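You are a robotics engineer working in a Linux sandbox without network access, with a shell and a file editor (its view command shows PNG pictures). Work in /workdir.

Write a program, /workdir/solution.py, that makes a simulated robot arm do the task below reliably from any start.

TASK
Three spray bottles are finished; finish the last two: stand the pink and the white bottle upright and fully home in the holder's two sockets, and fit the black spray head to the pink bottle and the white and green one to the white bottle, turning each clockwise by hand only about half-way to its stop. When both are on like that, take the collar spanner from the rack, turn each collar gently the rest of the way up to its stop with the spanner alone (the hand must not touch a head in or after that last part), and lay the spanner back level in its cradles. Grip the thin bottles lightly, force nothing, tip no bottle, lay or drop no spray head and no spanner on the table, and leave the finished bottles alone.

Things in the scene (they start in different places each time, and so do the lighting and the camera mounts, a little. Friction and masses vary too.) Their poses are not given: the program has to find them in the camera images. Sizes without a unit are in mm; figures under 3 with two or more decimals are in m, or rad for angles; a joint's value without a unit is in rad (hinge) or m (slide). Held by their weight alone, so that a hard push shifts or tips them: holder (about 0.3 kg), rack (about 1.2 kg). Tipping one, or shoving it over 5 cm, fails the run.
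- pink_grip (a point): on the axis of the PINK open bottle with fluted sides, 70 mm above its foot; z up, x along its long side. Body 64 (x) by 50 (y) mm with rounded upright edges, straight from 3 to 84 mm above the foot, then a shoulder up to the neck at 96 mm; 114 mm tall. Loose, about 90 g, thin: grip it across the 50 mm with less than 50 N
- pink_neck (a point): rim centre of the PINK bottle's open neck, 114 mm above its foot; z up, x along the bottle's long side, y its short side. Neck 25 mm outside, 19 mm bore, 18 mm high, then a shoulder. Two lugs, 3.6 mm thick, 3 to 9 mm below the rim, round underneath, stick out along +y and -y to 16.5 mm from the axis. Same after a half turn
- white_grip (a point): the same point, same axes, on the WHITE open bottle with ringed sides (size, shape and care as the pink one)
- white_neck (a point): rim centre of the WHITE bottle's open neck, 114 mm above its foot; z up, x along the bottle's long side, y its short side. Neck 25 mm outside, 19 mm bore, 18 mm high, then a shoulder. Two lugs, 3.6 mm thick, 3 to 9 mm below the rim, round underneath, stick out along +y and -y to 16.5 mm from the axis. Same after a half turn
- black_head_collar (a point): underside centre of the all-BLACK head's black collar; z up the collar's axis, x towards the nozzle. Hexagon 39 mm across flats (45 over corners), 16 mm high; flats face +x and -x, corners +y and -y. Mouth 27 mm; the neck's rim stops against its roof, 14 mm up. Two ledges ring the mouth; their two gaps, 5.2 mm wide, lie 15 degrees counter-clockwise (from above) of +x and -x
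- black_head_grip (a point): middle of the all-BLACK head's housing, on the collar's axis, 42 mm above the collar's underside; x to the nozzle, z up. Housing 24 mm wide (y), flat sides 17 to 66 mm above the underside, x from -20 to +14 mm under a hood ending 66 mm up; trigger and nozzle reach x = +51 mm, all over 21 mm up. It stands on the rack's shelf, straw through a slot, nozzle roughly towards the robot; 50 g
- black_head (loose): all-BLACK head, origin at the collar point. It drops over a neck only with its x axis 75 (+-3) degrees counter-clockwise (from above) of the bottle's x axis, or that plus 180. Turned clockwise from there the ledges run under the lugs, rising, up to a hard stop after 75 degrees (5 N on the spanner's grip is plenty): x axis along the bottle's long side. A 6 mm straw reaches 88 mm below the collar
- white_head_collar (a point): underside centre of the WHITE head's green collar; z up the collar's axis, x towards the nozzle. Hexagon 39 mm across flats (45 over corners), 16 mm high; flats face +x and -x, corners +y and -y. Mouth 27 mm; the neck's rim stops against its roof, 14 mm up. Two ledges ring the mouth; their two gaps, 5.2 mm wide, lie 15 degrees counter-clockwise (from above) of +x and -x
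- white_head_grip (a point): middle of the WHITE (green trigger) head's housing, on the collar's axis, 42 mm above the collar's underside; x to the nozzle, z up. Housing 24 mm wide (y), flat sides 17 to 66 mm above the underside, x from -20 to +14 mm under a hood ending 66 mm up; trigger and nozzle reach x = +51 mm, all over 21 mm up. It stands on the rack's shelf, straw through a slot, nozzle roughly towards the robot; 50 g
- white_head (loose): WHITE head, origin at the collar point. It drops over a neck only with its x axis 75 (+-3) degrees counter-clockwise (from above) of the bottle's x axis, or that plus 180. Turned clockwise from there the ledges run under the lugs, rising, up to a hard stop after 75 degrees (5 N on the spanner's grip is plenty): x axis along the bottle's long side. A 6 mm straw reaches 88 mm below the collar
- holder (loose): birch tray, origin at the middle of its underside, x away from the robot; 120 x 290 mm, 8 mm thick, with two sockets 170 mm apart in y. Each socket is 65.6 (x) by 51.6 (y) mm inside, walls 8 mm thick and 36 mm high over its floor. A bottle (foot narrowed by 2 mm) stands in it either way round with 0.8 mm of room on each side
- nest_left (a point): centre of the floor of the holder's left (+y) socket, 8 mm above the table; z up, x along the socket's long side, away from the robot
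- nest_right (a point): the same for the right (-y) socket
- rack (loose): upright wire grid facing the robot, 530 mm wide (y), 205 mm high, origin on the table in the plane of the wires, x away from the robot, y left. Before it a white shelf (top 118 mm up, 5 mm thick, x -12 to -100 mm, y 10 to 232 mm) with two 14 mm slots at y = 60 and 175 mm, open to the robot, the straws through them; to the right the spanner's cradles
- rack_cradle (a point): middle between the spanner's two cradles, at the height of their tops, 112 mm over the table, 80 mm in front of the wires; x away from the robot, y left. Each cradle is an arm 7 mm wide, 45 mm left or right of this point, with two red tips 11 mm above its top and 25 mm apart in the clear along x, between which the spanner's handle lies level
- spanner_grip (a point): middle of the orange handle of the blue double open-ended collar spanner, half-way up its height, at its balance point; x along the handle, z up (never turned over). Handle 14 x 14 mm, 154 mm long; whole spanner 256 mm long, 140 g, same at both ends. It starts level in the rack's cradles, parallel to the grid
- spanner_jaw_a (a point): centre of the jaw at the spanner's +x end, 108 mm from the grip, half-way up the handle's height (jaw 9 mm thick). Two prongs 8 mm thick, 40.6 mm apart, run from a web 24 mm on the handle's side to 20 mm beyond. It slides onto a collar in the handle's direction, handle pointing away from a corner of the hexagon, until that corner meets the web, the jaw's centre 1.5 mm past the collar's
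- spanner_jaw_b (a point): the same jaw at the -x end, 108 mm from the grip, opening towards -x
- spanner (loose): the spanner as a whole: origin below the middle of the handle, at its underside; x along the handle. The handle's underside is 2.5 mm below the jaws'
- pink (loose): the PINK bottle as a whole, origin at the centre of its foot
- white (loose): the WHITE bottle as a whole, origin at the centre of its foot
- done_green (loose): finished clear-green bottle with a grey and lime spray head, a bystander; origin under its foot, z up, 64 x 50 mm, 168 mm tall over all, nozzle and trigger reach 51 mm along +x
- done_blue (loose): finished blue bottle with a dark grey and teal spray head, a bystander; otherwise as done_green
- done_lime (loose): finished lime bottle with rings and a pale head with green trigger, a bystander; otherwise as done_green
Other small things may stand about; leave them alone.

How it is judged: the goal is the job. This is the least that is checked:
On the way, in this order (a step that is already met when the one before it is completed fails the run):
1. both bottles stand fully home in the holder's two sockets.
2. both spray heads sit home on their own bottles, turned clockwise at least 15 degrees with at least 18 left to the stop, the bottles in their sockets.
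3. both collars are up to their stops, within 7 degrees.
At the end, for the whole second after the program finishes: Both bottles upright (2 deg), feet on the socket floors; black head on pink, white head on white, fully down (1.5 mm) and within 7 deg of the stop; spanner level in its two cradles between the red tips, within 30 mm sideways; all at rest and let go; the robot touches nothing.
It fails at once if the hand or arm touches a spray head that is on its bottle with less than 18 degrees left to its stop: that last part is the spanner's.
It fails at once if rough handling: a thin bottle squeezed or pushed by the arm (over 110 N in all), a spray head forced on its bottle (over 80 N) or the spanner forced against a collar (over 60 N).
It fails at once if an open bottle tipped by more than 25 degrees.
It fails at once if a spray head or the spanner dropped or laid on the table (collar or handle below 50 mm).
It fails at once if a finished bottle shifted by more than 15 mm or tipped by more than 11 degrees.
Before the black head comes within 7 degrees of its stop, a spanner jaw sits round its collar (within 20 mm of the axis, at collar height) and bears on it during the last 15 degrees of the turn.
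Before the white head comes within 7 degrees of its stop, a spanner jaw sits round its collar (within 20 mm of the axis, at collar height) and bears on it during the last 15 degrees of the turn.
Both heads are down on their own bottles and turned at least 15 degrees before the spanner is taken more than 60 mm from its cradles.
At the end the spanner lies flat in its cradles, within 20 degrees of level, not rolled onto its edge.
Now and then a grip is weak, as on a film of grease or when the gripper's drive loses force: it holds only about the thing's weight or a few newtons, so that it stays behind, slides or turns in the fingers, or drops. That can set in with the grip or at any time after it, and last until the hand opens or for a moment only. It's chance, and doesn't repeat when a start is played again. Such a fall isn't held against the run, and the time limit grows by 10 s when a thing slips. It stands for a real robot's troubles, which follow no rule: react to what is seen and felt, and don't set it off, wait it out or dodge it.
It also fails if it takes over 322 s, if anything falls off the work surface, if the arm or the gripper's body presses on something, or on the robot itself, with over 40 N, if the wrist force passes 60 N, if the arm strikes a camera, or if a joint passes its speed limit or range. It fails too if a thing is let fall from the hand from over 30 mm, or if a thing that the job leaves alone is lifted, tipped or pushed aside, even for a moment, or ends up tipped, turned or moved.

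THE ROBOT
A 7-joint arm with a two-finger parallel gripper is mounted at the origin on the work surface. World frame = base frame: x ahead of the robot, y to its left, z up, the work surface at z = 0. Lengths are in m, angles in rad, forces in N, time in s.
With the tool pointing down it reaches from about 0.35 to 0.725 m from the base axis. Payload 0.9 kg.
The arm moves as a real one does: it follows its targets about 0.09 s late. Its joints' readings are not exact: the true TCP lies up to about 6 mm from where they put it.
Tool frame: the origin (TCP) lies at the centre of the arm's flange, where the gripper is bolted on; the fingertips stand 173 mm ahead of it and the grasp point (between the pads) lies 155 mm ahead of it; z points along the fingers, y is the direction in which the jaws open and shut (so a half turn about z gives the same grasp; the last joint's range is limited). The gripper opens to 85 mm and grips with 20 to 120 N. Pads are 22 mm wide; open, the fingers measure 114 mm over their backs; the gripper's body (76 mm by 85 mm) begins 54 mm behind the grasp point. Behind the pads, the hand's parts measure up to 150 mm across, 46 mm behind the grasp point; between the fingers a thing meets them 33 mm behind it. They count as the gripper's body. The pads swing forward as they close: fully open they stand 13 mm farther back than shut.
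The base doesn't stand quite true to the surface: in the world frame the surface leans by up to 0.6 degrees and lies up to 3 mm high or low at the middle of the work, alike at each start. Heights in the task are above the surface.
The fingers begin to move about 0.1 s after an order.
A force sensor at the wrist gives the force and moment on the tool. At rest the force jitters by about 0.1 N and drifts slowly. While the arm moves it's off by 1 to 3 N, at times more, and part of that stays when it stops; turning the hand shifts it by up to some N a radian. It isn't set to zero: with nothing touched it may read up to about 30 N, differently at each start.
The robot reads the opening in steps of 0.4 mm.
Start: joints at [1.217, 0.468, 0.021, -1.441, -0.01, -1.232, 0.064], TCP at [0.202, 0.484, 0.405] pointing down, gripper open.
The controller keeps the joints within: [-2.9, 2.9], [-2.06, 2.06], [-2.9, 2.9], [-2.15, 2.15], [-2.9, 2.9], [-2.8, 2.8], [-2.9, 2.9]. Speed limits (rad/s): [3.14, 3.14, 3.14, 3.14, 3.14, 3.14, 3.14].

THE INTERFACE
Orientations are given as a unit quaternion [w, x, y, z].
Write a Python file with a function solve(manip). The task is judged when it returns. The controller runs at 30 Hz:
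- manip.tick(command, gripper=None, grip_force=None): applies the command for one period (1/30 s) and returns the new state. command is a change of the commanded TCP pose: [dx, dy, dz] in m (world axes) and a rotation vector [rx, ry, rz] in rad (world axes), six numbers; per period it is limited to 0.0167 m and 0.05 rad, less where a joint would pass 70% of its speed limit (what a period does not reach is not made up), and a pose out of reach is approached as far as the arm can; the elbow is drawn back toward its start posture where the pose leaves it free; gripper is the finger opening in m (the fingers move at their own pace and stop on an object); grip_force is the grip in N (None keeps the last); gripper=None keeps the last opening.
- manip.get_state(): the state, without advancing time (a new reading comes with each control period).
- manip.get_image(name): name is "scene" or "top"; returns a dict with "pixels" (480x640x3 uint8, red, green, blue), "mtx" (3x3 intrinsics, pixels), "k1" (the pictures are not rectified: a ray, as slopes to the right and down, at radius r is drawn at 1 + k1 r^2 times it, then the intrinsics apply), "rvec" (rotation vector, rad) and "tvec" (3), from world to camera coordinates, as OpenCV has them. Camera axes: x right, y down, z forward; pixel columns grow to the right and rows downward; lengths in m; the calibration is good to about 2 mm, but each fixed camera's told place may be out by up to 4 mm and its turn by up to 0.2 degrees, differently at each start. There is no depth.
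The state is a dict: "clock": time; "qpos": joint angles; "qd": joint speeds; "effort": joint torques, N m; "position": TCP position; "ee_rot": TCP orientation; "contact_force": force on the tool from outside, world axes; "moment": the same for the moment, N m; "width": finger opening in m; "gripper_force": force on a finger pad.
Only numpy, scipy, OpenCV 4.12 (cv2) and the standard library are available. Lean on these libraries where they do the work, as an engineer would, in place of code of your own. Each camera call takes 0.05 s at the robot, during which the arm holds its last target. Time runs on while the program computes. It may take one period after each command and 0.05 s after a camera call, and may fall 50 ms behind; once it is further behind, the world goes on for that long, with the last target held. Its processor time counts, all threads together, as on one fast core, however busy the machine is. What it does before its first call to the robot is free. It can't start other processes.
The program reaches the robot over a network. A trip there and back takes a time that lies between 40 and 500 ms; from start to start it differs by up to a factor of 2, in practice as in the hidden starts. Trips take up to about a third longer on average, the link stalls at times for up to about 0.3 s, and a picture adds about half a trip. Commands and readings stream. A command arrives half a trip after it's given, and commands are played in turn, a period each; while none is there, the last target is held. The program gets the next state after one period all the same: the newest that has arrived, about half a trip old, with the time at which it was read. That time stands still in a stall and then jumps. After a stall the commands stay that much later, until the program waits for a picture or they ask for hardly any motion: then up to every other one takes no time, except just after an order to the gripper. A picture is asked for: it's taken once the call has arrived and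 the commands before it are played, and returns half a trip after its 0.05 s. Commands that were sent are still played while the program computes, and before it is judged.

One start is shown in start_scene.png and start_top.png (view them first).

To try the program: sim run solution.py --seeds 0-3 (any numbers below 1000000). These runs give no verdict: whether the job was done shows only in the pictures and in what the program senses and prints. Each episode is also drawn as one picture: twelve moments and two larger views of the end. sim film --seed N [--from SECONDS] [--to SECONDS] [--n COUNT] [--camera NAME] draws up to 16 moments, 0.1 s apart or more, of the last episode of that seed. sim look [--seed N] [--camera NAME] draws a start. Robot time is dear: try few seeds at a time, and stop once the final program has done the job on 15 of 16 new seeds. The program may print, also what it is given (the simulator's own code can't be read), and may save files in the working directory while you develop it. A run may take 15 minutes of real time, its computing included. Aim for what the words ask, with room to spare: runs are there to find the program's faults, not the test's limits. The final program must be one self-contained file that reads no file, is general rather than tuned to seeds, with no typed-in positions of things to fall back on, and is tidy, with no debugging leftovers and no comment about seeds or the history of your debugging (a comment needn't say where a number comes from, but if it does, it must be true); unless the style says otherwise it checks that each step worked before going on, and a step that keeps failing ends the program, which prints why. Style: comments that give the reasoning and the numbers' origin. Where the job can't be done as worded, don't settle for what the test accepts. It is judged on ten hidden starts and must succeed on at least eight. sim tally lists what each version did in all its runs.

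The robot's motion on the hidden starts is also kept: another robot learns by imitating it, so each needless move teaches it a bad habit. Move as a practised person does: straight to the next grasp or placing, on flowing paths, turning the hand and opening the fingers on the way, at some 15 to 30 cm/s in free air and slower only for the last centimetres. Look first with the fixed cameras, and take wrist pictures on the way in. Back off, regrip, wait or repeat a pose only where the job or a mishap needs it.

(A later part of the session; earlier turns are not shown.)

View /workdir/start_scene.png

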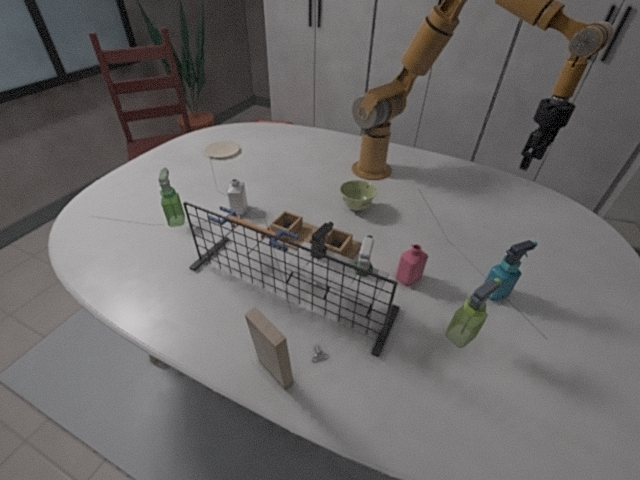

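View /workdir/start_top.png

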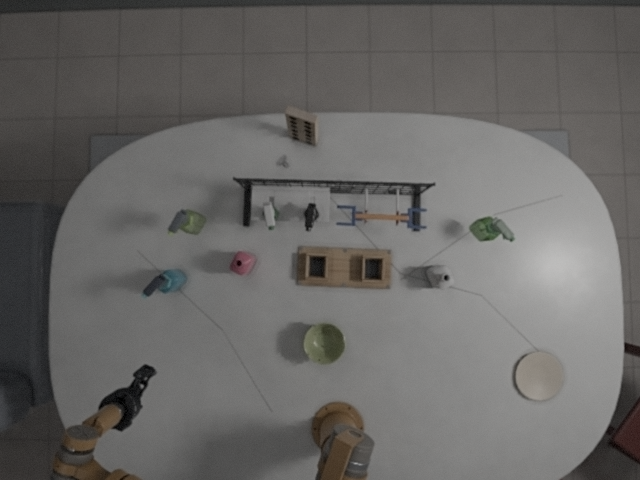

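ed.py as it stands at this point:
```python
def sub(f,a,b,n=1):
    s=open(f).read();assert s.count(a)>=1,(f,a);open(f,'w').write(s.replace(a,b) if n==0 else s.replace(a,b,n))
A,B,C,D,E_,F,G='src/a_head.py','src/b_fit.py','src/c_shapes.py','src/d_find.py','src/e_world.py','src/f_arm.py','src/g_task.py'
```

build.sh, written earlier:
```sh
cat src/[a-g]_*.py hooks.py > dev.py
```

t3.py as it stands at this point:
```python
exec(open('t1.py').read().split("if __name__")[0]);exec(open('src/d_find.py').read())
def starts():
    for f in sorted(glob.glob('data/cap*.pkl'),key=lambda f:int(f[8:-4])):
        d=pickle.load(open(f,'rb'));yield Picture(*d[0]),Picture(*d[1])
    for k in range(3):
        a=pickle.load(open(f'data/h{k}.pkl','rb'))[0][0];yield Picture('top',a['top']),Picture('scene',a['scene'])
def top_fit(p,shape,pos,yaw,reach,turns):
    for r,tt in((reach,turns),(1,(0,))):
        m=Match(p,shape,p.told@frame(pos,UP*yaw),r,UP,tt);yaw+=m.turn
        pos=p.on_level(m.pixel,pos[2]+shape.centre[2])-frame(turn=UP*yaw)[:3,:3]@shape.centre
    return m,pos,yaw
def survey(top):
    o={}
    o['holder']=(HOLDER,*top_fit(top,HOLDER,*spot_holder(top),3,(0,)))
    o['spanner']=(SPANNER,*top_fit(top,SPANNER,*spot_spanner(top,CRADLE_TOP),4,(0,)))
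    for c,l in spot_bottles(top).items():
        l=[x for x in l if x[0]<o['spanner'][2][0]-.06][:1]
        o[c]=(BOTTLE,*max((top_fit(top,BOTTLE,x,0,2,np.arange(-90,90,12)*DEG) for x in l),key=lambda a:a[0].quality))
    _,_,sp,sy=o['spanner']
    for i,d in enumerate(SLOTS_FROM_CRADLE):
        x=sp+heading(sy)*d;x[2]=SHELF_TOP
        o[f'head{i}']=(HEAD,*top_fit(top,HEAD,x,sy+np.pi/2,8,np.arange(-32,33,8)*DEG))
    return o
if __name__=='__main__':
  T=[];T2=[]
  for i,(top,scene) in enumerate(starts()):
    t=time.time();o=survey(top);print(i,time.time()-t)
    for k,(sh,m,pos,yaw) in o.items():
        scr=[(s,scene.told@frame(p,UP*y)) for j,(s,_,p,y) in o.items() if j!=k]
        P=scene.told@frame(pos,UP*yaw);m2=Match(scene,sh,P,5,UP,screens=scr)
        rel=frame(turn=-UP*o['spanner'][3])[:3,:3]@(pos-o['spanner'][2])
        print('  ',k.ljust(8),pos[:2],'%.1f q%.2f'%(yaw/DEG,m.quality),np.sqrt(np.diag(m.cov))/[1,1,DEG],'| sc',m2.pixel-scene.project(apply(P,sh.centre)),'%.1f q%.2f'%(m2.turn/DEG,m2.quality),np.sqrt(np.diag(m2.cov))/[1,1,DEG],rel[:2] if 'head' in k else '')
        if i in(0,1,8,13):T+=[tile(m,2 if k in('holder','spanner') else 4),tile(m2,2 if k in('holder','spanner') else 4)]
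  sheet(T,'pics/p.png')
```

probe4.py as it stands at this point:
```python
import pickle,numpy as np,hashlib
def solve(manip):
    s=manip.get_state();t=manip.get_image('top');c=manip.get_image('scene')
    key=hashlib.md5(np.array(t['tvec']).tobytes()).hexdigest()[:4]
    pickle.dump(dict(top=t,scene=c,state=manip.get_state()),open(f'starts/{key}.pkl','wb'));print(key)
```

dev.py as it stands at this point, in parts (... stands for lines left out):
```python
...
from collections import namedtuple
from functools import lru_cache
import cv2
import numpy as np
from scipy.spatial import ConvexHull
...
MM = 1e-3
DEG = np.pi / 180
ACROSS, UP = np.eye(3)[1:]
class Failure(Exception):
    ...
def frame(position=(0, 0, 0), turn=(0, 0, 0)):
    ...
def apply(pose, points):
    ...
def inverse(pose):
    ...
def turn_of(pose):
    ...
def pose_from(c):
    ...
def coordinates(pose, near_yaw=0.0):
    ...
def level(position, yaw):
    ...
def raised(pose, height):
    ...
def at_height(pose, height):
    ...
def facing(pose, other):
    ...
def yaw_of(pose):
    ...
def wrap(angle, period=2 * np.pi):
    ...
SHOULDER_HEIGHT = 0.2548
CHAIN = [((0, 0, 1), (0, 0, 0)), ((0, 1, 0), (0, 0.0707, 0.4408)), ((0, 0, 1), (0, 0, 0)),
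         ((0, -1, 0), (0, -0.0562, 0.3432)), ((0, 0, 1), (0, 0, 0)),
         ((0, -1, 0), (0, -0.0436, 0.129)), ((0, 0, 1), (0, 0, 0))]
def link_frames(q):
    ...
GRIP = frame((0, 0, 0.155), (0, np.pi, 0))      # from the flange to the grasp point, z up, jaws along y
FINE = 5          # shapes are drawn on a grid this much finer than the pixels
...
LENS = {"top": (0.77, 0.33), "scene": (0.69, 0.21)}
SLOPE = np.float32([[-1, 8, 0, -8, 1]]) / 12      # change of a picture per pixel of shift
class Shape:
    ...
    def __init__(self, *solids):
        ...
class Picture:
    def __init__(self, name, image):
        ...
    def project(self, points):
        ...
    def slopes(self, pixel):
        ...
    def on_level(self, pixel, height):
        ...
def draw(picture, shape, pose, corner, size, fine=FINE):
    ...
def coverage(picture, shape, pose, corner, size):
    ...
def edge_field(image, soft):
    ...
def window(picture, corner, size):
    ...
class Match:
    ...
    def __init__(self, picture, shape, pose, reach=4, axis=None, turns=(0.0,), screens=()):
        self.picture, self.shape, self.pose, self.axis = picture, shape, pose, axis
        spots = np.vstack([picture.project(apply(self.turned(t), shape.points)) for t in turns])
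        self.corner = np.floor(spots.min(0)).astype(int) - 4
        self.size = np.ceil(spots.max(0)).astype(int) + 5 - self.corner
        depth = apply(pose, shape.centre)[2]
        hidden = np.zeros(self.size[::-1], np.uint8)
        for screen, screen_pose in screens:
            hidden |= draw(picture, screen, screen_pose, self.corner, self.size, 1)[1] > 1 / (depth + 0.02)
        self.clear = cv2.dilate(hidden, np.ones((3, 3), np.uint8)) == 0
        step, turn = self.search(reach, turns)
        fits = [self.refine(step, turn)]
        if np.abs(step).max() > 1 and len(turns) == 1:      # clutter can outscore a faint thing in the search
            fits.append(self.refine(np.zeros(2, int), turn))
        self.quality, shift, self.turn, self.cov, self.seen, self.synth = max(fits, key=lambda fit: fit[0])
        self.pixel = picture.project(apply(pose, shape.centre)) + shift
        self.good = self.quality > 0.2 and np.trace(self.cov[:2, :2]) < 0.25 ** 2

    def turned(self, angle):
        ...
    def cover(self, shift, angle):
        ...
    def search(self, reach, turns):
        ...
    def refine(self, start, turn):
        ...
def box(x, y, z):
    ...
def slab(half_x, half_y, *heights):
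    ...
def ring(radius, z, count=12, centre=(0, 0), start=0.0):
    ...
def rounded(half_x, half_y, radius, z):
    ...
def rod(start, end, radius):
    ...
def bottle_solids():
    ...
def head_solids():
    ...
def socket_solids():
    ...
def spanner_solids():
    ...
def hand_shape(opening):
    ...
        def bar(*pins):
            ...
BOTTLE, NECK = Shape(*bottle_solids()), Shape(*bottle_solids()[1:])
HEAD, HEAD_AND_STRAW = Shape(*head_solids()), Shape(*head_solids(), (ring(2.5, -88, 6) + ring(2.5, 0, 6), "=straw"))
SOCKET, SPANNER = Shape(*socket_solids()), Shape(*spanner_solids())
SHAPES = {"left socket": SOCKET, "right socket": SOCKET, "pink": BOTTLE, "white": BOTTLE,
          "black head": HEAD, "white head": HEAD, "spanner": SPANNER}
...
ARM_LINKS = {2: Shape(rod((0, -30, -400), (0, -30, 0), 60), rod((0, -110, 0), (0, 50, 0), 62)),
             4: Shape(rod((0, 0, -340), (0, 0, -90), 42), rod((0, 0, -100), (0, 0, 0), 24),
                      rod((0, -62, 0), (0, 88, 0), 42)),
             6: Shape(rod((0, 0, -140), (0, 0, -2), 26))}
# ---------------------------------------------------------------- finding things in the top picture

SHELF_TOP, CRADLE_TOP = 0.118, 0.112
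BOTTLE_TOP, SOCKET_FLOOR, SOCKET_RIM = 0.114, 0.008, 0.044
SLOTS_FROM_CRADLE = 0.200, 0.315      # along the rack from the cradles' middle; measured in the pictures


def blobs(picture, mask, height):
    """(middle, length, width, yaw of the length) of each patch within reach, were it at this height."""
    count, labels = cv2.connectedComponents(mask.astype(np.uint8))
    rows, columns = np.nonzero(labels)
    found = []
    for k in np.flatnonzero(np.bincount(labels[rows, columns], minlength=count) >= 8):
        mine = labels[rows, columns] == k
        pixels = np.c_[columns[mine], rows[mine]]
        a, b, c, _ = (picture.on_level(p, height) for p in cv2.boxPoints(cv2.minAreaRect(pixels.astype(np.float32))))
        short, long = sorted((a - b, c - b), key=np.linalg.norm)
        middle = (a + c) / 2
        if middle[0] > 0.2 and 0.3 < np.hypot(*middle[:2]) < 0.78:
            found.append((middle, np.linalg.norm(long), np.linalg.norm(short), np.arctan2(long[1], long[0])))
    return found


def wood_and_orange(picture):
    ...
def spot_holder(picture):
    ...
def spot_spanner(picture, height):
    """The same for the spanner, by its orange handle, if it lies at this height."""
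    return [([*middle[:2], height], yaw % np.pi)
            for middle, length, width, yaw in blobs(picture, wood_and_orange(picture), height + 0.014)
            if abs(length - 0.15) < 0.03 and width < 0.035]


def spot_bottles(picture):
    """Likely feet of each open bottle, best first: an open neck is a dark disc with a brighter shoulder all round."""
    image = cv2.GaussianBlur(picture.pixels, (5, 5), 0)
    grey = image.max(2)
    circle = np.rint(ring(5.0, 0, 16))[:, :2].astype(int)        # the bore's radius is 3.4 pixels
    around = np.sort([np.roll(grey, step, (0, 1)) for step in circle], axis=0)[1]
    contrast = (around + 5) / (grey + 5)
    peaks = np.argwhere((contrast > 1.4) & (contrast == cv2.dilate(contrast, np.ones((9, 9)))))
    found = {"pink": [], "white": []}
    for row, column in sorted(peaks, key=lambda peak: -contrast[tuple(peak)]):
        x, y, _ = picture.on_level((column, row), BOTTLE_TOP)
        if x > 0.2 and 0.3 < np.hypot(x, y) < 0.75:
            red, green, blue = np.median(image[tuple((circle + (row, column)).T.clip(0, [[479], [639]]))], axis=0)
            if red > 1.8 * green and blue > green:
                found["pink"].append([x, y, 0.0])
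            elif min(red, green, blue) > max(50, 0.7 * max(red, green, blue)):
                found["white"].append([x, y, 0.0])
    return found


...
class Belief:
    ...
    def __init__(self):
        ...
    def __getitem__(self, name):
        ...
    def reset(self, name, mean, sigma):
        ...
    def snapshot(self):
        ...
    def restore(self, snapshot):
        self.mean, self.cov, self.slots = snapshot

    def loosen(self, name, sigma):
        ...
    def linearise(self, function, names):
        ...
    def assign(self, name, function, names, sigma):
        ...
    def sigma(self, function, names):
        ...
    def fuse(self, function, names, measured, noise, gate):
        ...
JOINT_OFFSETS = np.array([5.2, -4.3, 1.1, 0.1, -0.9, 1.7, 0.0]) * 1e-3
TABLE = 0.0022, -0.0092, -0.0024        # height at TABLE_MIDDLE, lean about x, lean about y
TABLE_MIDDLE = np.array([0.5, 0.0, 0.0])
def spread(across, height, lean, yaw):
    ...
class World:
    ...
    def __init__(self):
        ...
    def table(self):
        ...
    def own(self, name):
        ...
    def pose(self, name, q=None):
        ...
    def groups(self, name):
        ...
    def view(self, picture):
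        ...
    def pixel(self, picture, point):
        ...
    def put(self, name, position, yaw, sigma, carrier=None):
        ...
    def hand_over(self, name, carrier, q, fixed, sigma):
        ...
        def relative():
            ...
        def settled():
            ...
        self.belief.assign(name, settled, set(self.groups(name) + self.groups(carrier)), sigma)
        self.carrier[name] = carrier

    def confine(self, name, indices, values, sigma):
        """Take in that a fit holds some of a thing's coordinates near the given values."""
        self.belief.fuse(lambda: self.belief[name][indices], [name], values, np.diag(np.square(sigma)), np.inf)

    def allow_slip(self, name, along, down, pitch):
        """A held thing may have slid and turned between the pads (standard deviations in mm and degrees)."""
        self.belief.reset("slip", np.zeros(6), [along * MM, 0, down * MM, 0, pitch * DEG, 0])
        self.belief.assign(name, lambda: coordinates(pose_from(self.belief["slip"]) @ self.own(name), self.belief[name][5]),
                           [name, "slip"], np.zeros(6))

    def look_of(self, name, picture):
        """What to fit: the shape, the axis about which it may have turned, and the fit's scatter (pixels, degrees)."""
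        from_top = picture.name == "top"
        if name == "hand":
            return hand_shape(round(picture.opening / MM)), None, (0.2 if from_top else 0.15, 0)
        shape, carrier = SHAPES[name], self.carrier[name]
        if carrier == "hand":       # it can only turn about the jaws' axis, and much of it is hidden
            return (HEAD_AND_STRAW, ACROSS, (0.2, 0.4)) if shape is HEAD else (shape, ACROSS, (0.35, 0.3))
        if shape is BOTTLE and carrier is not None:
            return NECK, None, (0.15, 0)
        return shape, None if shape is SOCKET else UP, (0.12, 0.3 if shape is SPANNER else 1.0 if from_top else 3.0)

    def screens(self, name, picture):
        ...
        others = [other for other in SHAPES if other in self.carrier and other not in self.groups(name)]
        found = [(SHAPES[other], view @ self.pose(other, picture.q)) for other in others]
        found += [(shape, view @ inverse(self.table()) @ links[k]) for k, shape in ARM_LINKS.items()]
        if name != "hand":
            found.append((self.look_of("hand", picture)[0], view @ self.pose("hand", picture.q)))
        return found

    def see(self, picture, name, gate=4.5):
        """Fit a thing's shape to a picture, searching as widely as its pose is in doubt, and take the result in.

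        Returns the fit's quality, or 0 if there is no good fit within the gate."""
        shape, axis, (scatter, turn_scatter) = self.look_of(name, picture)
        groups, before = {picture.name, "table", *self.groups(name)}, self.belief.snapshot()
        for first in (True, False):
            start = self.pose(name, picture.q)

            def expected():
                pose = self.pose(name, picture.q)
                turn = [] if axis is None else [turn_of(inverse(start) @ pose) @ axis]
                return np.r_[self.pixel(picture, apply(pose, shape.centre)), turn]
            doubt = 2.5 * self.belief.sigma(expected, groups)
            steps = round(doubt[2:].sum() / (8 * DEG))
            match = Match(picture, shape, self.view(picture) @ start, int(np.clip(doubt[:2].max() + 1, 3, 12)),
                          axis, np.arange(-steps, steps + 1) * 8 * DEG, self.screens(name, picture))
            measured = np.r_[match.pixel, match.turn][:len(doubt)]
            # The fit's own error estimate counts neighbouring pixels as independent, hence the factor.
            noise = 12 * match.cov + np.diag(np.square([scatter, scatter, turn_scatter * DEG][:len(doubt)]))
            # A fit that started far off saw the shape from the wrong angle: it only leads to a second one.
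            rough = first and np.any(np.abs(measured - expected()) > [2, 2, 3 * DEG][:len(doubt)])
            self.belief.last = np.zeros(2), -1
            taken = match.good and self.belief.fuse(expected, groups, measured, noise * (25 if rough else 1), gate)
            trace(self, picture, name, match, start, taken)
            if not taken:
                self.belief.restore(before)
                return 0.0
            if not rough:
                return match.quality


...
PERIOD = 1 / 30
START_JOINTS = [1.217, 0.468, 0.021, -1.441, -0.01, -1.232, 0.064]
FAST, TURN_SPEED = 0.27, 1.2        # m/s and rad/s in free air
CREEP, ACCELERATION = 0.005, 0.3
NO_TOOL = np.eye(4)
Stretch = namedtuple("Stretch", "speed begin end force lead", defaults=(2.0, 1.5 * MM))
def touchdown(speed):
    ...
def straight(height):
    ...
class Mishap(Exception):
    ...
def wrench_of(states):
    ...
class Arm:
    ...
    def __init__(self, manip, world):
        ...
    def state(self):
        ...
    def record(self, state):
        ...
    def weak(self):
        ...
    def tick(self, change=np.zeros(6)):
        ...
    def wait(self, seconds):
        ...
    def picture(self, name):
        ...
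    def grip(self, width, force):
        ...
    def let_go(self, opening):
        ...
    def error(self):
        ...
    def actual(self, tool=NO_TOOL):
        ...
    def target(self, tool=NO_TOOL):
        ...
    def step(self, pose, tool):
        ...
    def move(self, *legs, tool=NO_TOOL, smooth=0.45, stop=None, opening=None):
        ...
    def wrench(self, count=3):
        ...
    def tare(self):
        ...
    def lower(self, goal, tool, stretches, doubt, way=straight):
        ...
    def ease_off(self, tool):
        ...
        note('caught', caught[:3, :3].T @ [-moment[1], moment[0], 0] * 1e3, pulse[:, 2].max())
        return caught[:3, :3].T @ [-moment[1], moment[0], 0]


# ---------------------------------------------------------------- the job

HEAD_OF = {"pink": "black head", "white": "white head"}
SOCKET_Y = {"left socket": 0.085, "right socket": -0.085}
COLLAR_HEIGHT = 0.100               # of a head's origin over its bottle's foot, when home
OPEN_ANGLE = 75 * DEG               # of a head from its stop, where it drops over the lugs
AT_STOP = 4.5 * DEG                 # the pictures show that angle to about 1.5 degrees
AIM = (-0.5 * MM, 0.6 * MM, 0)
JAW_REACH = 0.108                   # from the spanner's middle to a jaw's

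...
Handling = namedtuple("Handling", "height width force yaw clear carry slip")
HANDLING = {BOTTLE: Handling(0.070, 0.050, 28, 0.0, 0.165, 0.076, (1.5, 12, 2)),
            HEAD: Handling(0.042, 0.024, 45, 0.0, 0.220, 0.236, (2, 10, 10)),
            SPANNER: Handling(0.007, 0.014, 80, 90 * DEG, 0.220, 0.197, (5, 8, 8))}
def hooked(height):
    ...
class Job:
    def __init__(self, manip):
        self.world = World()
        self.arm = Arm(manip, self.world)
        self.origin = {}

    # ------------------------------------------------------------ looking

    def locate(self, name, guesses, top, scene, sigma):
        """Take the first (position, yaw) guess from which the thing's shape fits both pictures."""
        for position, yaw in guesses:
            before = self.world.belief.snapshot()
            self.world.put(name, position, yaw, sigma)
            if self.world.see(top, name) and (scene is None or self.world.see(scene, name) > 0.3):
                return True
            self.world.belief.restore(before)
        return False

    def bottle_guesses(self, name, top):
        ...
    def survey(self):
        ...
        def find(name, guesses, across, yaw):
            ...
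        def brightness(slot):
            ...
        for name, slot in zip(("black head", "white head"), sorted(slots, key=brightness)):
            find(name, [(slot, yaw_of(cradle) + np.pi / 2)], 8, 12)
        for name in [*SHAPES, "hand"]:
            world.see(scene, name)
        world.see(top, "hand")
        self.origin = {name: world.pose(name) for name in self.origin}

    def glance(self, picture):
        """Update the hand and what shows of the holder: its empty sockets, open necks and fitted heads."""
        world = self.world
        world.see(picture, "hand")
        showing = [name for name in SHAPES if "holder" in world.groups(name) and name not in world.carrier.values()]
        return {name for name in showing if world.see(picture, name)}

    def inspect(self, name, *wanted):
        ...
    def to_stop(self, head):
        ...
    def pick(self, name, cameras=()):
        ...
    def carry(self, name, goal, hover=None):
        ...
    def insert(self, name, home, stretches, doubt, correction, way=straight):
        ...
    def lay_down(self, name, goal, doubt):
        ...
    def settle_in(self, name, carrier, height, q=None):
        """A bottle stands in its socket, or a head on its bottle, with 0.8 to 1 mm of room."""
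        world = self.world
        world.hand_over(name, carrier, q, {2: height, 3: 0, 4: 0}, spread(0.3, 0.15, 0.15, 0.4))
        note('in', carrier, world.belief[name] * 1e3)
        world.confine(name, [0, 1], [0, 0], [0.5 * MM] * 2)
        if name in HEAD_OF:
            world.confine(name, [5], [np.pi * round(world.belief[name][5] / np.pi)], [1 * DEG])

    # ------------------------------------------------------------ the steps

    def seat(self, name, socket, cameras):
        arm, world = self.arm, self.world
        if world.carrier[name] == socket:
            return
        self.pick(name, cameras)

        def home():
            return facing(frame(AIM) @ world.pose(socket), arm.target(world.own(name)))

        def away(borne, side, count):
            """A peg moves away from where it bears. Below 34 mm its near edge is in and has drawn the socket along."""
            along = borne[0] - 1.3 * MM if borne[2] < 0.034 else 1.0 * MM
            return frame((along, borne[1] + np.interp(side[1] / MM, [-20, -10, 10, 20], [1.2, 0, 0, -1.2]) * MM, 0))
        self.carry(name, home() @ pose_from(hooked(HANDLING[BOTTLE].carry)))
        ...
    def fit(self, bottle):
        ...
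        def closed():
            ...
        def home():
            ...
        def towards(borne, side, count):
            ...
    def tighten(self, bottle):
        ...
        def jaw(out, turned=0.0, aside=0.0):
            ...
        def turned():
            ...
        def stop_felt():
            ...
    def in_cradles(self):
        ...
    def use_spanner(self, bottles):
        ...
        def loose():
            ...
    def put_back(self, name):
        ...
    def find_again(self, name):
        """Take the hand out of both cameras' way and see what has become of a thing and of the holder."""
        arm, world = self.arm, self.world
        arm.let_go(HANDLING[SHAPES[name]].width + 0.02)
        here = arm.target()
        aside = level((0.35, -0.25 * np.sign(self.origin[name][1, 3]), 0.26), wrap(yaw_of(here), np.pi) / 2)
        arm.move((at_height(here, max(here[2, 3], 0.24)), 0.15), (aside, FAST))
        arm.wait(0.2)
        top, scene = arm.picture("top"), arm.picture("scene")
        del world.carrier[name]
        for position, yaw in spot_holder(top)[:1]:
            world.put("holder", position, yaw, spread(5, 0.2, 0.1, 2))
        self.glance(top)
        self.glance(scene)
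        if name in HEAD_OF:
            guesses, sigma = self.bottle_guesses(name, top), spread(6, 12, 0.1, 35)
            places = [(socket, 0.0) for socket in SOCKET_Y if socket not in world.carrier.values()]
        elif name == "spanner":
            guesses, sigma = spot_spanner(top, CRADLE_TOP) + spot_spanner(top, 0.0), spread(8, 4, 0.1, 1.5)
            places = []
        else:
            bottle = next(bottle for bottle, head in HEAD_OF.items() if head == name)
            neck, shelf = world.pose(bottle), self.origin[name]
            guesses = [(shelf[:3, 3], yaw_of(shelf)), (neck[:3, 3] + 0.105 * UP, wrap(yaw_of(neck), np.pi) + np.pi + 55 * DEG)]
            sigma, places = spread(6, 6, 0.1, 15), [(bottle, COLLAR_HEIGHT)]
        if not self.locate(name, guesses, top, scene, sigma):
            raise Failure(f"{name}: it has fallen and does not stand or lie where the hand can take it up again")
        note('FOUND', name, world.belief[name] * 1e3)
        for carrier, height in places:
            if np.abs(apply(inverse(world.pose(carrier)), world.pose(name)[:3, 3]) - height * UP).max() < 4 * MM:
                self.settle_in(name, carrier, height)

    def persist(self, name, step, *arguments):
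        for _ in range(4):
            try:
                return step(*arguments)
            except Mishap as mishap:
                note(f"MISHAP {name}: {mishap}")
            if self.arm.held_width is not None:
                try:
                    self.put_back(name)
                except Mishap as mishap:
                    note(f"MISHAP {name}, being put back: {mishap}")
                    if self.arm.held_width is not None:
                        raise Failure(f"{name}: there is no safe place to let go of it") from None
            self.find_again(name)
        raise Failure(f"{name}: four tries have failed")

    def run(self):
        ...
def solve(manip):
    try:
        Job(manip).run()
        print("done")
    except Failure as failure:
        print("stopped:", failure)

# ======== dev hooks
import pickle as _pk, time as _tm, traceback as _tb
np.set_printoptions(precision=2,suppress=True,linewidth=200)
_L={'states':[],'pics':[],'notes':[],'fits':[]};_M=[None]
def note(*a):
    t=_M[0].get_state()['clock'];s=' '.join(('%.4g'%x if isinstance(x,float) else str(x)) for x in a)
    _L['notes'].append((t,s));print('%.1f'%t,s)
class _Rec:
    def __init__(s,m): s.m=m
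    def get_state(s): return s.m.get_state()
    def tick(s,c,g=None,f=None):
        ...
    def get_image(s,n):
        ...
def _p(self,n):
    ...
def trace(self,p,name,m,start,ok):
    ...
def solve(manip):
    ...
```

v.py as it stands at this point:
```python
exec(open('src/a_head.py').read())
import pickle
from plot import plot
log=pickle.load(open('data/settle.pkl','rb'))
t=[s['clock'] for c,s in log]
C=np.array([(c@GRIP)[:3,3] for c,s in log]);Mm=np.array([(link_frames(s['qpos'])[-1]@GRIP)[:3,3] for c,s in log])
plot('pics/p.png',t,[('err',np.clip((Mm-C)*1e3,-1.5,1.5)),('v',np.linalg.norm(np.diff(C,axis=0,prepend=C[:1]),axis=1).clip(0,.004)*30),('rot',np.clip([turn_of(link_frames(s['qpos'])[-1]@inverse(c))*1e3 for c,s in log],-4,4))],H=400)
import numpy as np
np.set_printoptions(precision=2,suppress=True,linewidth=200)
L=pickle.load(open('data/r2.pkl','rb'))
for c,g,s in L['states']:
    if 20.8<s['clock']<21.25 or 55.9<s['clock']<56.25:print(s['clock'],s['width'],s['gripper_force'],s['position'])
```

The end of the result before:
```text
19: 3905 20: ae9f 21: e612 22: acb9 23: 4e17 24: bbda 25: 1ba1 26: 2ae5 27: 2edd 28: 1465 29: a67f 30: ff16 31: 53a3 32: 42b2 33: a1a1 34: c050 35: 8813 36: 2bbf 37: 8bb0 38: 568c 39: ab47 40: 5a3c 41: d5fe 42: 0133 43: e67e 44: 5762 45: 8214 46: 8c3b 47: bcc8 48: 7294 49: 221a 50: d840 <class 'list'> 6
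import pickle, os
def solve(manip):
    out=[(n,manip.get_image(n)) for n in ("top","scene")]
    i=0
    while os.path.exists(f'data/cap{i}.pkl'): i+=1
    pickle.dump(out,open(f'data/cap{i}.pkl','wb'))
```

```bash
cd /workdir && export OMP_NUM_THREADS=1 && python3 - <<'E'
import pickle,glob,hashlib,numpy as np
st=pickle.load(open('starts/3905.pkl','rb'))['state']
for f in glob.glob('data/cap*.pkl')+glob.glob('data/r*.pkl'):
    d=pickle.load(open(f,'rb'));P=d['pics'] if isinstance(d,dict) else d
    t,c=P[0][1],P[1][1];key=hashlib.md5(np.array(t['tvec']).tobytes()).hexdigest()[:4]
    pickle.dump(dict(top=t,scene=c,state=st),open(f'starts/{key}.pkl','wb'))
print(len(glob.glob('starts/*')))
E
cat > st1.py <<'E'
exec(open('dev.py').read().split('# ======== dev hooks')[0])
import pickle,glob,sys
from multiprocessing import Pool
np.set_printoptions(precision=2,suppress=True,linewidth=200)
note=lambda *a:None;trace=note
def one(f):
    d=pickle.load(open(f,'rb'));top,scene=Picture('top',d['top']),Picture('scene',d['scene']);out=[];T=[]
    for p in(top,scene):p.q=d['state']['qpos'];p.opening=.085
    w=World();g=spot_bottles(top)
    sp=spot_spanner(top,CRADLE_TOP)
    for name in g:
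        foot=g[name][0];r=[];tl=[]
        for p in (top,scene):
            m=Match(p,BOTTLE,w.view(p)@level(foot,0),2 if p is top else 3,UP,np.arange(-11,12)*8*DEG)
            m=Match(p,BOTTLE,w.view(p)@level(foot,m.turn),2 if p is top else 3,UP) if 0 else m
            r.append((m.turn/DEG,m.quality,*(m.pixel-p.project(apply(w.view(p)@level(foot,0),BOTTLE.centre)))))
            tl.append(np.hstack([m.seen,m.synth]))
        out.append((f[7:11],name,len(g[name]),foot[:2],np.array(r),tl))
    return out
if __name__=='__main__':
    with Pool(4) as P:R=sum(P.map(one,sorted(glob.glob('starts/*'))),[])
    for k,n,c,foot,r,tl in R:
        dy=wrap(r[0,0]-r[1,0],180)
        if abs(dy)>5 or r[:,1].min()<.25 or np.abs(r[0,2:]).max()>1.2:print(k,n,c,np.array(foot),r[0],r[1],'%.0f'%dy)
    A=np.array([r for *_,r,tl in R]);print(np.percentile(A[:,0],[1,10,50,90,99],axis=0));print(np.percentile(A[:,1],[1,10,50,90,99],axis=0))
E
time python3 st1.py
```

```text
51
multiprocessing.pool.RemoteTraceback: 
"""
Traceback (most recent call last):
  File "/workdir/st1.py", line 12, in one
    foot=g[name][0];r=[];tl=[]
         ~~~~~~~^^^
IndexError: list index out of range
"""

The above exception was the direct cause of the following exception:

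Traceback (most recent call last):
  File "/workdir/st1.py", line 21, in <module>
    with Pool(4) as P:R=sum(P.map(one,sorted(glob.glob('starts/*'))),[])
                            ~~~~~^^^^^^^^^^^^^^^^^^^^^^^^^^^^^^^^^^^
IndexError: list index out of range

real	0m5.798s
user	0m20.024s
sys	0m0.589s
```

```bash
cd /workdir && export OMP_NUM_THREADS=1 && sed -i "s/        foot=g\[name\]\[0\];/        if not g[name]: print('NONE',f,name,g);continue\n        foot=g[name][0];/" st1.py && python3 st1.py
```

```text
NONE starts/0133.pkl pink {'pink': [], 'white': [[np.float64(0.5132302648258108), np.float64(0.2920760898291491), 0.0], [np.float64(0.5985791862937544), np.float64(0.21552137140253283), 0.0], [np.float64(0.6139037521842279), np.float64(-0.21379516493829787), 0.0], [np.float64(0.6698975952301123), np.float64(-0.0028605864529513553), 0.0], [np.float64(0.663465875510369), np.float64(-0.1589590821199624), 0.0], [np.float64(0.24442396290396237), np.float64(-0.5407025337360287), 0.0], [np.float64(0.6577525710534249), np.float64(-0.06807596466241247), 0.0], [np.float64(0.6470754898010188), np.float64(0.18676980544700533), 0.0], [np.float64(0.7182983894482191), np.float64(-0.08688516374656696), 0.0], [np.float64(0.24737551027907714), np.float64(-0.5670353064382487), 0.0], [np.float64(0.45444096454562133), np.float64(-0.12513402642919705), 0.0]]}
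NONE starts/d5fe.pkl pink {'pink': [], 'white': [[np.float64(0.477085962658534), np.float64(0.3138081644781896), 0.0], [np.float64(0.6161249462177352), np.float64(-0.23930823864733342), 0.0], [np.float64(0.6884754842940514), np.float64(0.17013401053486465), 0.0], [np.float64(0.7175277032067949), np.float64(-0.17662903528689847), 0.0], [np.float64(0.7455444238928408), np.float64(-0.03095798974147928), 0.0], [np.float64(0.7454467142891581), np.float64(0.008290723968444859), 0.0], [np.float64(0.6775073653902021), np.float64(-0.030628366112484894), 0.0], [np.float64(0.6071381602132367), np.float64(0.1693069527786539), 0.0], [np.float64(0.6434530077802767), np.float64(0.19190707833891535), 0.0], [np.float64(0.6519050579421583), np.float64(0.15585321981686484), 0.0], [np.float64(0.720090426329552), np.float64(-0.08684891675560022), 0.0]]}
02f7 white 9 [ 0.52 -0.27] [3.82 0.31 0.09 0.2 ] [-59.21   0.3    1.08  -0.91] 63
15b5 white 18 [ 0.5  -0.36] [22.73  0.3  -0.61 -0.33] [-39.41   0.49   0.07   1.11] 62
1fc8 pink 1 [ 0.53 -0.28] [ 0.23  0.42 -0.56  0.65] [-6.2   0.34 -2.    1.1 ] 6
221a pink 1 [0.52 0.3 ] [-22.17   0.26  -0.64  -0.71] [-30.73   0.51   1.23   0.44] 9
2a89 pink 1 [0.47 0.28] [-32.17   0.23   0.26  -0.21] [-33.25   0.5    1.18   0.13] 1
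2ae5 pink 1 [0.47 0.33] [32.57  0.13 -0.31 -0.28] [31.39  0.47  1.25  2.01] 1
2ae5 white 11 [ 0.53 -0.35] [-21.78   0.47  -1.05   0.18] [-15.51   0.44   0.31   2.16] -6
2bbf white 14 [0.52 0.31] [-6.84  0.33 -0.08  0.05] [0.69 0.44 1.6  0.95] -8
2edd pink 1 [ 0.52 -0.31] [-7.95  0.44 -0.61 -0.19] [-14.17   0.45   2.02   1.11] 6
2edd white 12 [0.51 0.33] [24.14  0.32  0.03  0.13] [32.13  0.41  1.66  0.47] -8
3aaa white 13 [0.47 0.31] [ 0.03  0.25 -0.08 -0.55] [4.54 0.45 0.36 1.88] -5
568c white 17 [0.5  0.31] [15.93  0.24 -0.36  0.01] [10.49  0.44 -1.25 -1.79] 5
5762 white 18 [0.48 0.33] [-16.11   0.32  -0.87  -0.01] [-9.69  0.38  0.85  0.76] -6
5a2b pink 1 [ 0.53 -0.31] [-10.52   0.54  -0.7    0.38] [-15.73   0.51   1.55   0.27] 5
690a pink 1 [0.48 0.33] [32.8   0.2  -0.77 -0.42] [33.24  0.52 -0.31  0.81] -0
690a white 17 [ 0.51 -0.29] [ 5.29  0.31 -0.57 -0.76] [-78.46   0.34  -0.38   1.16] 84
70a6 pink 1 [0.5  0.28] [ 1.21  0.2  -0.03  0.3 ] [-3.37  0.34  0.63  0.5 ] 5
7294 pink 1 [ 0.48 -0.3 ] [ 0.98  0.47 -0.82 -0.03] [-8.    0.6   0.5  -0.29] 9
7e0b pink 1 [0.52 0.29] [-4.98  0.22 -0.22 -0.55] [-8.19  0.53  2.52  2.86] 3
7e0b white 17 [ 0.45 -0.33] [-9.48  0.28 -0.04 -0.55] [-17.     0.62   1.32   2.44] 8
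8813 white 12 [ 0.53 -0.34] [25.36  0.31 -0.25 -0.38] [32.13  0.28 -0.93 -0.41] -7
8c3b white 20 [0.48 0.33] [ 8.41  0.34 -0.61  0.33] [15.65  0.48  1.63  0.2 ] -7
999b white 15 [ 0.53 -0.29] [-16.18   0.4   -0.19  -0.05] [-26.62   0.35  -2.21   1.4 ] 10
a67f pink 1 [ 0.52 -0.27] [-9.73  0.46 -0.87  0.11] [-19.38   0.48  -0.34   0.83] 10
ab47 pink 1 [ 0.52 -0.29] [-5.75  0.59 -0.57  0.12] [-80.99   0.49   1.08   1.22] 75
ab47 white 18 [0.52 0.29] [0.19 0.42 0.11 0.06] [7.07 0.42 0.87 1.62] -7
ae9f white 20 [0.68 0.15] [43.21  0.34  0.61 -0.15] [52.83  0.07  2.54  1.98] -10
ccad white 11 [0.51 0.34] [31.88  0.3  -0.27  0.13] [24.46  0.29 -0.4   0.72] 7
d840 pink 1 [0.49 0.29] [-30.79   0.24   0.14  -0.26] [-33.     0.48   2.42   2.03] 2
f043 white 16 [0.48 0.33] [ 6.91  0.37 -0.24 -0.18] [13.95  0.43  1.06  0.59] -7
fa58 white 11 [0.48 0.33] [ 0.55  0.34 -0.39 -0.15] [10.24  0.46  0.99 -1.62] -10
ff16 white 11 [0.47 0.31] [32.23  0.2  -0.   -1.04] [24.78  0.36  1.12  2.15] 7
[[-32.98   0.2   -1.01  -0.96]
 [-27.74   0.27  -0.77  -0.55]
 [  0.25   0.36  -0.33  -0.04]
 [ 31.22   0.5    0.14   0.43]
 [ 32.91   0.6    0.35   0.72]]
[[-78.49   0.26  -2.28  -2.54]
 [-31.45   0.33  -1.27  -1.51]
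 [ -0.88   0.46   0.57   0.45]
 [ 31.2    0.62   1.97   1.62]
 [ 34.93   0.74   2.59   2.44]]
```

```bash
cd /workdir && export OMP_NUM_THREADS=1 && cat > st2.py <<'E'
exec(open('dev.py').read().split('# ======== dev hooks')[0])
import pickle,glob,sys
T=[]
for k in '0133 d5fe 2ae5 690a 70a6 ff16 15b5 568c'.split():
    d=pickle.load(open(f'starts/{k}.pkl','rb'));top=Picture('top',d['top'])
    T.append(cv2.resize(d['top']['pixels'][215:290,180:480],None,fx=3,fy=3,interpolation=cv2.INTER_NEAREST))
cv2.imwrite('pics/p.png',np.vstack([np.hstack(T[i:i+2]) for i in range(0,8,2)])[...,::-1])
E
python3 st2.py
```

View /workdir/pics/p.png

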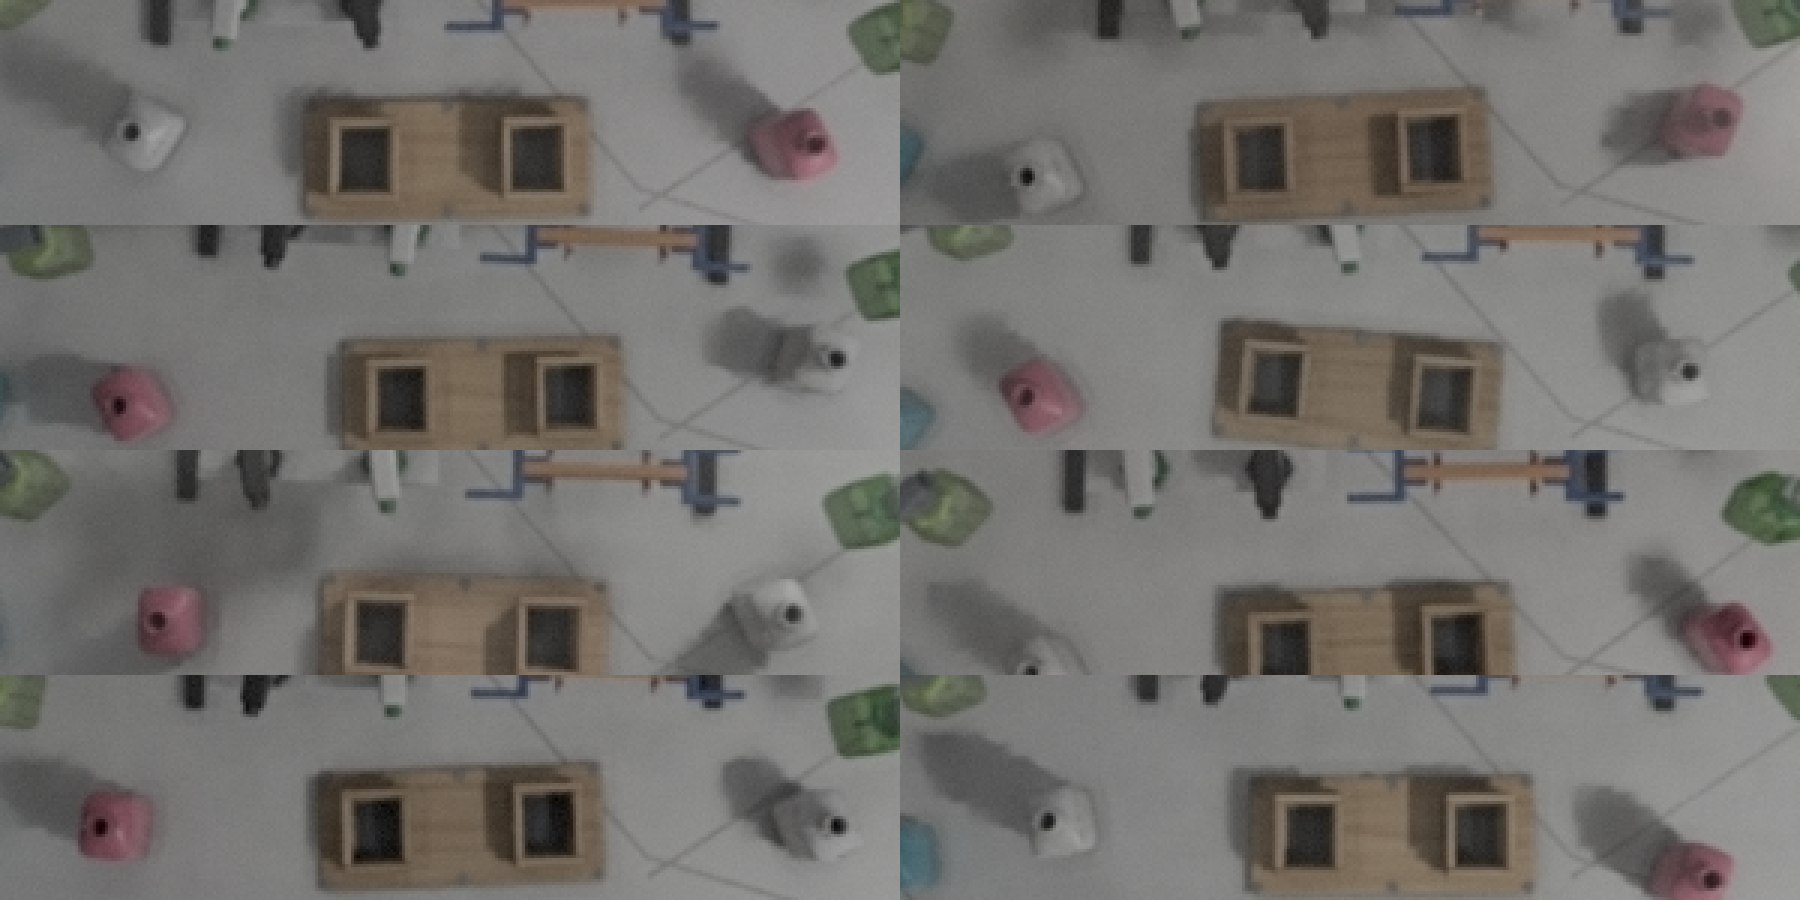

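```bash
cd /workdir && export OMP_NUM_THREADS=1 && python3 - <<'E'
from ed import *
s=open(D).read();i=s.index('def spot_bottles(')
open(D,'w').write(s[:i]+'''def spot_pink(picture):
    """The same for the pink bottle, by its colour; its yaw is left to the fit."""
    red, green, blue = cv2.GaussianBlur(picture.pixels, (3, 3), 0).transpose(2, 0, 1)
    return [([*middle[:2], 0.0], 0.0)
            for middle, _, width, _ in blobs(picture, (red > 1.5 * green) & (blue > green) & (red > 15), BOTTLE_TOP / 2)
            if 0.04 < width < 0.09]


def spot_white(picture):
    """The same for the white bottle, likeliest first. It is as light as the table, but its bore is a dark disc."""
    image = cv2.GaussianBlur(picture.pixels, (5, 5), 0)
    grey = image.max(2)
    circle = np.rint(ring(5.0, 0, 16))[:, :2].astype(int)        # the bore's radius is 3.4 pixels
    around = np.sort([np.roll(image.min(2), step, (0, 1)) for step in circle], axis=0)[1]
    contrast = (around + 5) / (grey + 5)
    peaks = np.argwhere((contrast > 1.15) & (contrast == cv2.dilate(contrast, np.ones((9, 9)))))
    necks = [picture.on_level(peak[::-1], BOTTLE_TOP) for peak in sorted(peaks, key=lambda p: -contrast[tuple(p)])]
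    return [([*neck[:2], 0.0], 0.0) for neck in necks if within_reach(neck)]


''')
sub(D,'''def blobs(''','''def within_reach(point):
    return point[0] > 0.2 and 0.3 < np.hypot(*point[:2]) < 0.78


def blobs(''')
sub(D,'if middle[0] > 0.2 and 0.3 < np.hypot(*middle[:2]) < 0.78:','if within_reach(middle):')
sub(B,'''        self.good = self.quality > 0.2 and np.trace(self.cov[:2, :2]) < 0.25 ** 2
''','')
sub(E_,'def see(self, picture, name, gate=4.5):','def see(self, picture, name, gate=4.5, least=0.2):')
sub(E_,'''or 0 if there is no good fit within the gate."""''','''or 0 if no fit of at least that quality lies within the gate."""''')
sub(E_,'taken = match.good and self','good = match.quality > least and np.trace(match.cov[:2, :2]) < 0.25 ** 2\n            taken = good and self')
sub(E_,'np.clip(doubt[:2].max() + 1, 3, 12)','np.clip(doubt[:2].max() + 1, 2, 12)')
sub(E_,'''(0.12, 0.3 if shape is SPANNER else 1.0 if from_top else 3.0)''','''(0.12, 0.3 if shape is SPANNER else 1.2 if from_top else 4.0)''')
sub(E_,'''    def allow_slip(''','''    def anchor(self, name, picture, position):
        """Take in that a thing was spotted in a picture, to within a pixel, whatever the camera's errors."""
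        self.belief.fuse(lambda: self.pixel(picture, self.pose(name)[:3, 3]), [name, picture.name, "table"],
                         picture.project(apply(picture.told, position)), 0.6 ** 2 * np.eye(2), np.inf)

    def allow_slip(''')
s=open(G).read();i=s.index('    def locate(');j=s.index('    def glance(')
open(G,'w').write(s[:i]+'''    def locate(self, name, guesses, top, scene, sigma, from_both=False):
        """Take the (position, yaw) guess from which the thing's shape fits the two pictures best."""
        world, fits = self.world, []
        before = world.belief.snapshot()
        for position, yaw in guesses:
            world.put(name, position, yaw, sigma)
            if name in HEAD_OF:         # or the fit may take a bottle's shadow for its side
                world.anchor(name, top, position)
            above, aside = world.see(top, name, least=0.05), world.see(scene, name)
            if above > 0 and above + aside > 0.25 and (aside > 0.25 or not from_both):
                fits.append((above + aside, world.belief.snapshot()))
            world.belief.restore(before)
            if min(above, aside) > 0.25 and not from_both:
                break
        if fits:
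            world.belief.restore(max(fits, key=lambda fit: fit[0])[1])
        return bool(fits)

    def bottle_guesses(self, name, top):
        """The rack's wires and slots look like bores, so only what is in front of the rack counts."""
        rack = inverse(self.origin["spanner"])
        spots = spot_pink(top) if name == "pink" else spot_white(top)
        return [spot for spot in spots if apply(rack, spot[0])[1] > 0.06][:3]

    def survey(self):
        arm, world = self.arm, self.world
        top, scene = arm.picture("top"), arm.picture("scene")

        def find(name, guesses, yaw):
            if not self.locate(name, guesses, top, scene, spread(8, 0.2, 0.1, yaw)):
                raise Failure(f"{name}: it is not to be seen")
            self.origin[name] = world.pose(name)
        holder = spot_holder(top)
        if not holder:
            raise Failure("the holder is not to be seen")
        world.put("holder", *holder[0], spread(6, 0.2, 0.1, 2))
        for name, y in SOCKET_Y.items():
            world.put(name, (0, y, SOCKET_FLOOR), 0.0, np.zeros(6), "holder")
            if not world.see(top, name):
                raise Failure(f"the holder's {name} is not to be seen")
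        find("spanner", spot_spanner(top, CRADLE_TOP), 1.5)
        cradle = self.origin["spanner"]

        def brightness(slot):
            hood = world.pixel(top, slot + (-0.01, 0, 0.066))
            return window(top, hood.astype(int) - 2, np.array([5, 5])).mean()
        slots = [apply(cradle, (along, 0, SHELF_TOP - CRADLE_TOP)) for along in SLOTS_FROM_CRADLE]
        for name, slot in zip(("black head", "white head"), sorted(slots, key=brightness)):
            find(name, [(slot, yaw_of(cradle) + np.pi / 2)], 12)
        for name in HEAD_OF:
            find(name, self.bottle_guesses(name, top), 35)
        self.glance(scene)
        world.see(top, "hand")
        self.origin = {name: world.pose(name) for name in self.origin}

'''+s[j:])
sub(E_,'''        self.mean, self.cov, self.slots = snapshot''','''        self.mean, self.cov, self.slots = (part.copy() for part in snapshot)''')
s=open(G).read();i=s.index('        if name in HEAD_OF:\n            guesses, sigma');j=s.index('    def persist(')
open(G,'w').write(s[:i]+'''        if name in HEAD_OF:
            guesses, sigma = self.bottle_guesses(name, top), spread(8, 12, 0.1, 35)
            places = [(socket, 0.0) for socket in SOCKET_Y if socket not in world.carrier.values()]
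        elif name == "spanner":
            guesses, sigma = spot_spanner(top, CRADLE_TOP) + spot_spanner(top, 0.0), spread(8, 4, 0.1, 1.5)
            places = []
        else:
            neck, shelf = world.pose(BOTTLE_OF[name]), self.origin[name]
            guesses = [(shelf[:3, 3], yaw_of(shelf)), (neck[:3, 3] + 0.105 * UP, wrap(yaw_of(neck), np.pi) + 235 * DEG)]
            sigma, places = spread(6, 6, 0.1, 15), [(BOTTLE_OF[name], COLLAR_HEIGHT)]
        if not self.locate(name, guesses, top, scene, sigma, from_both=True):
            raise Failure(f"{name}: it has fallen and does not stand or lie where the hand can take it up again")
        note('FOUND', name, world.belief[name] * 1e3)
        for carrier, height in places:
            x, y, z = apply(inverse(world.pose(carrier)), world.pose(name)[:3, 3])
            if np.hypot(x, y) < 0.015 and z < height + 0.005:
                self.settle_in(name, carrier, height)

'''+s[j:])
sub(G,'''SOCKET_Y = {''','''BOTTLE_OF = {head: bottle for bottle, head in HEAD_OF.items()}
SOCKET_Y = {''')
sub(G,'''        self.glance(top)
        self.glance(scene)
''','''        self.glance(top, but=BOTTLE_OF.get(name))       # its neck may be under the head
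        self.glance(scene, but=BOTTLE_OF.get(name))
''')
sub(G,'def glance(self, picture):','def glance(self, picture, but=None):')
sub(G,'''        showing = [name for name in SHAPES if "holder" in world.groups(name) and name not in world.carrier.values()]''','''        covered = {but, *world.carrier.values()}
        showing = [name for name in SHAPES if "holder" in world.groups(name) and name not in covered]''')
E
sh build.sh; cat > st3.py <<'E'
exec(open('dev.py').read().split('# ======== dev hooks')[0])
import pickle,glob,sys,time
from multiprocessing import Pool
np.set_printoptions(precision=2,suppress=True,linewidth=200)
note=lambda *a:None;TR=[]
def trace(self,p,name,m,start,ok): TR.append((p.name,name,ok,m.quality,self.belief.last[1]))
class Fake:
    def __init__(s,d):s.d=d
    def get_state(s):return s.d['state']
    def get_image(s,n):return s.d[n]
def one(f):
    d=pickle.load(open(f,'rb'));TR.clear();t=time.process_time();j=Job(Fake(d))
    try:j.survey()
    except Failure as e:return f,str(e),list(TR),None,0
    o={n:coordinates(j.world.pose(n))[[0,1,5]] for n in [*j.origin,'holder']}
    for h in BOTTLE_OF:o[h]=coordinates(inverse(j.origin['spanner'])@j.origin[h])[[0,1,5]]
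    return f,None,list(TR),o,time.process_time()-t
if __name__=='__main__':
    with Pool(4) as P:R=P.map(one,sorted(glob.glob('starts/*')))
    Q={}
    for f,e,tr,o,t in R:
        bad=[(a,b,round(float(q),2),round(float(d),1)) for a,b,ok,q,d in tr if not ok or d>3.5]
        if e or bad:print(f,e,bad)
        for a,b,ok,q,d in tr:
            if ok:Q.setdefault((a,b),[]).append(q)
    for k in Q:print(k,np.percentile(Q[k],[0,10,50]))
    O=[o for *_,o,t in R if o]
    for n in O[0]:
        A=np.array([o[n] for o in O]);A[:,1]=np.abs(A[:,1]) if n in HEAD_OF else A[:,1];print(n,(A/[MM,MM,DEG]).min(0),(A/[MM,MM,DEG]).max(0))
    print(np.sort([abs(o[h][0]-.2575) for o in O for h in BOTTLE_OF])[[0,1,2,-3,-2,-1]],np.percentile([t for *_,t in R],[0,50,100]))
E
python3 st3.py
```

```text
starts/3aaa.pkl None [('top', 'white', 0.6, 4.3)]
starts/5a3c.pkl None [('scene', 'white', 0.36, 4.1)]
starts/acb9.pkl None [('scene', 'white', 0.63, -1.0), ('scene', 'white', 0.5, 8.8)]
starts/ccad.pkl None [('scene', 'white head', 0.56, 4.0)]
starts/ff16.pkl None [('top', 'white', 0.04, -1.0), ('scene', 'white', -0.1, -1.0), ('scene', 'white', 0.65, -1.0)]
('top', 'left socket') [0.57 0.61 0.66]
('top', 'right socket') [0.59 0.64 0.68]
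('top', 'spanner') [0.54 0.56 0.6 ]
('scene', 'spanner') [0.28 0.38 0.44]
('top', 'black head') [0.6  0.64 0.73]
('scene', 'black head') [0.31 0.43 0.52]
('top', 'white head') [0.65 0.68 0.73]
('scene', 'white head') [0.45 0.47 0.53]
('top', 'pink') [0.1  0.23 0.39]
('scene', 'pink') [0.34 0.44 0.59]
('top', 'white') [0.2  0.29 0.35]
('scene', 'white') [0.25 0.35 0.45]
('scene', 'hand') [0.57 0.6  0.64]
('scene', 'left socket') [0.31 0.43 0.52]
('scene', 'right socket') [0.42 0.55 0.65]
('top', 'hand') [0.7  0.72 0.75]
spanner [ 633.21 -177.66   86.48] [ 657.5  -111.5    93.22]
black head [196.7   -7.05  76.16] [321.41   7.15 102.61]
white head [196.38  -5.78  75.44] [321.36   9.82 104.84]
pink [444.95 269.93 -34.63] [540.65 356.57  34.57]
white [440.69 269.92 -31.34] [535.68 359.93  55.83]
holder [479.31 -30.28  -4.66] [501.47  28.17   4.53]
[0.05 0.05 0.05 0.06 0.06 0.06] [0.84 1.1  1.52]
```

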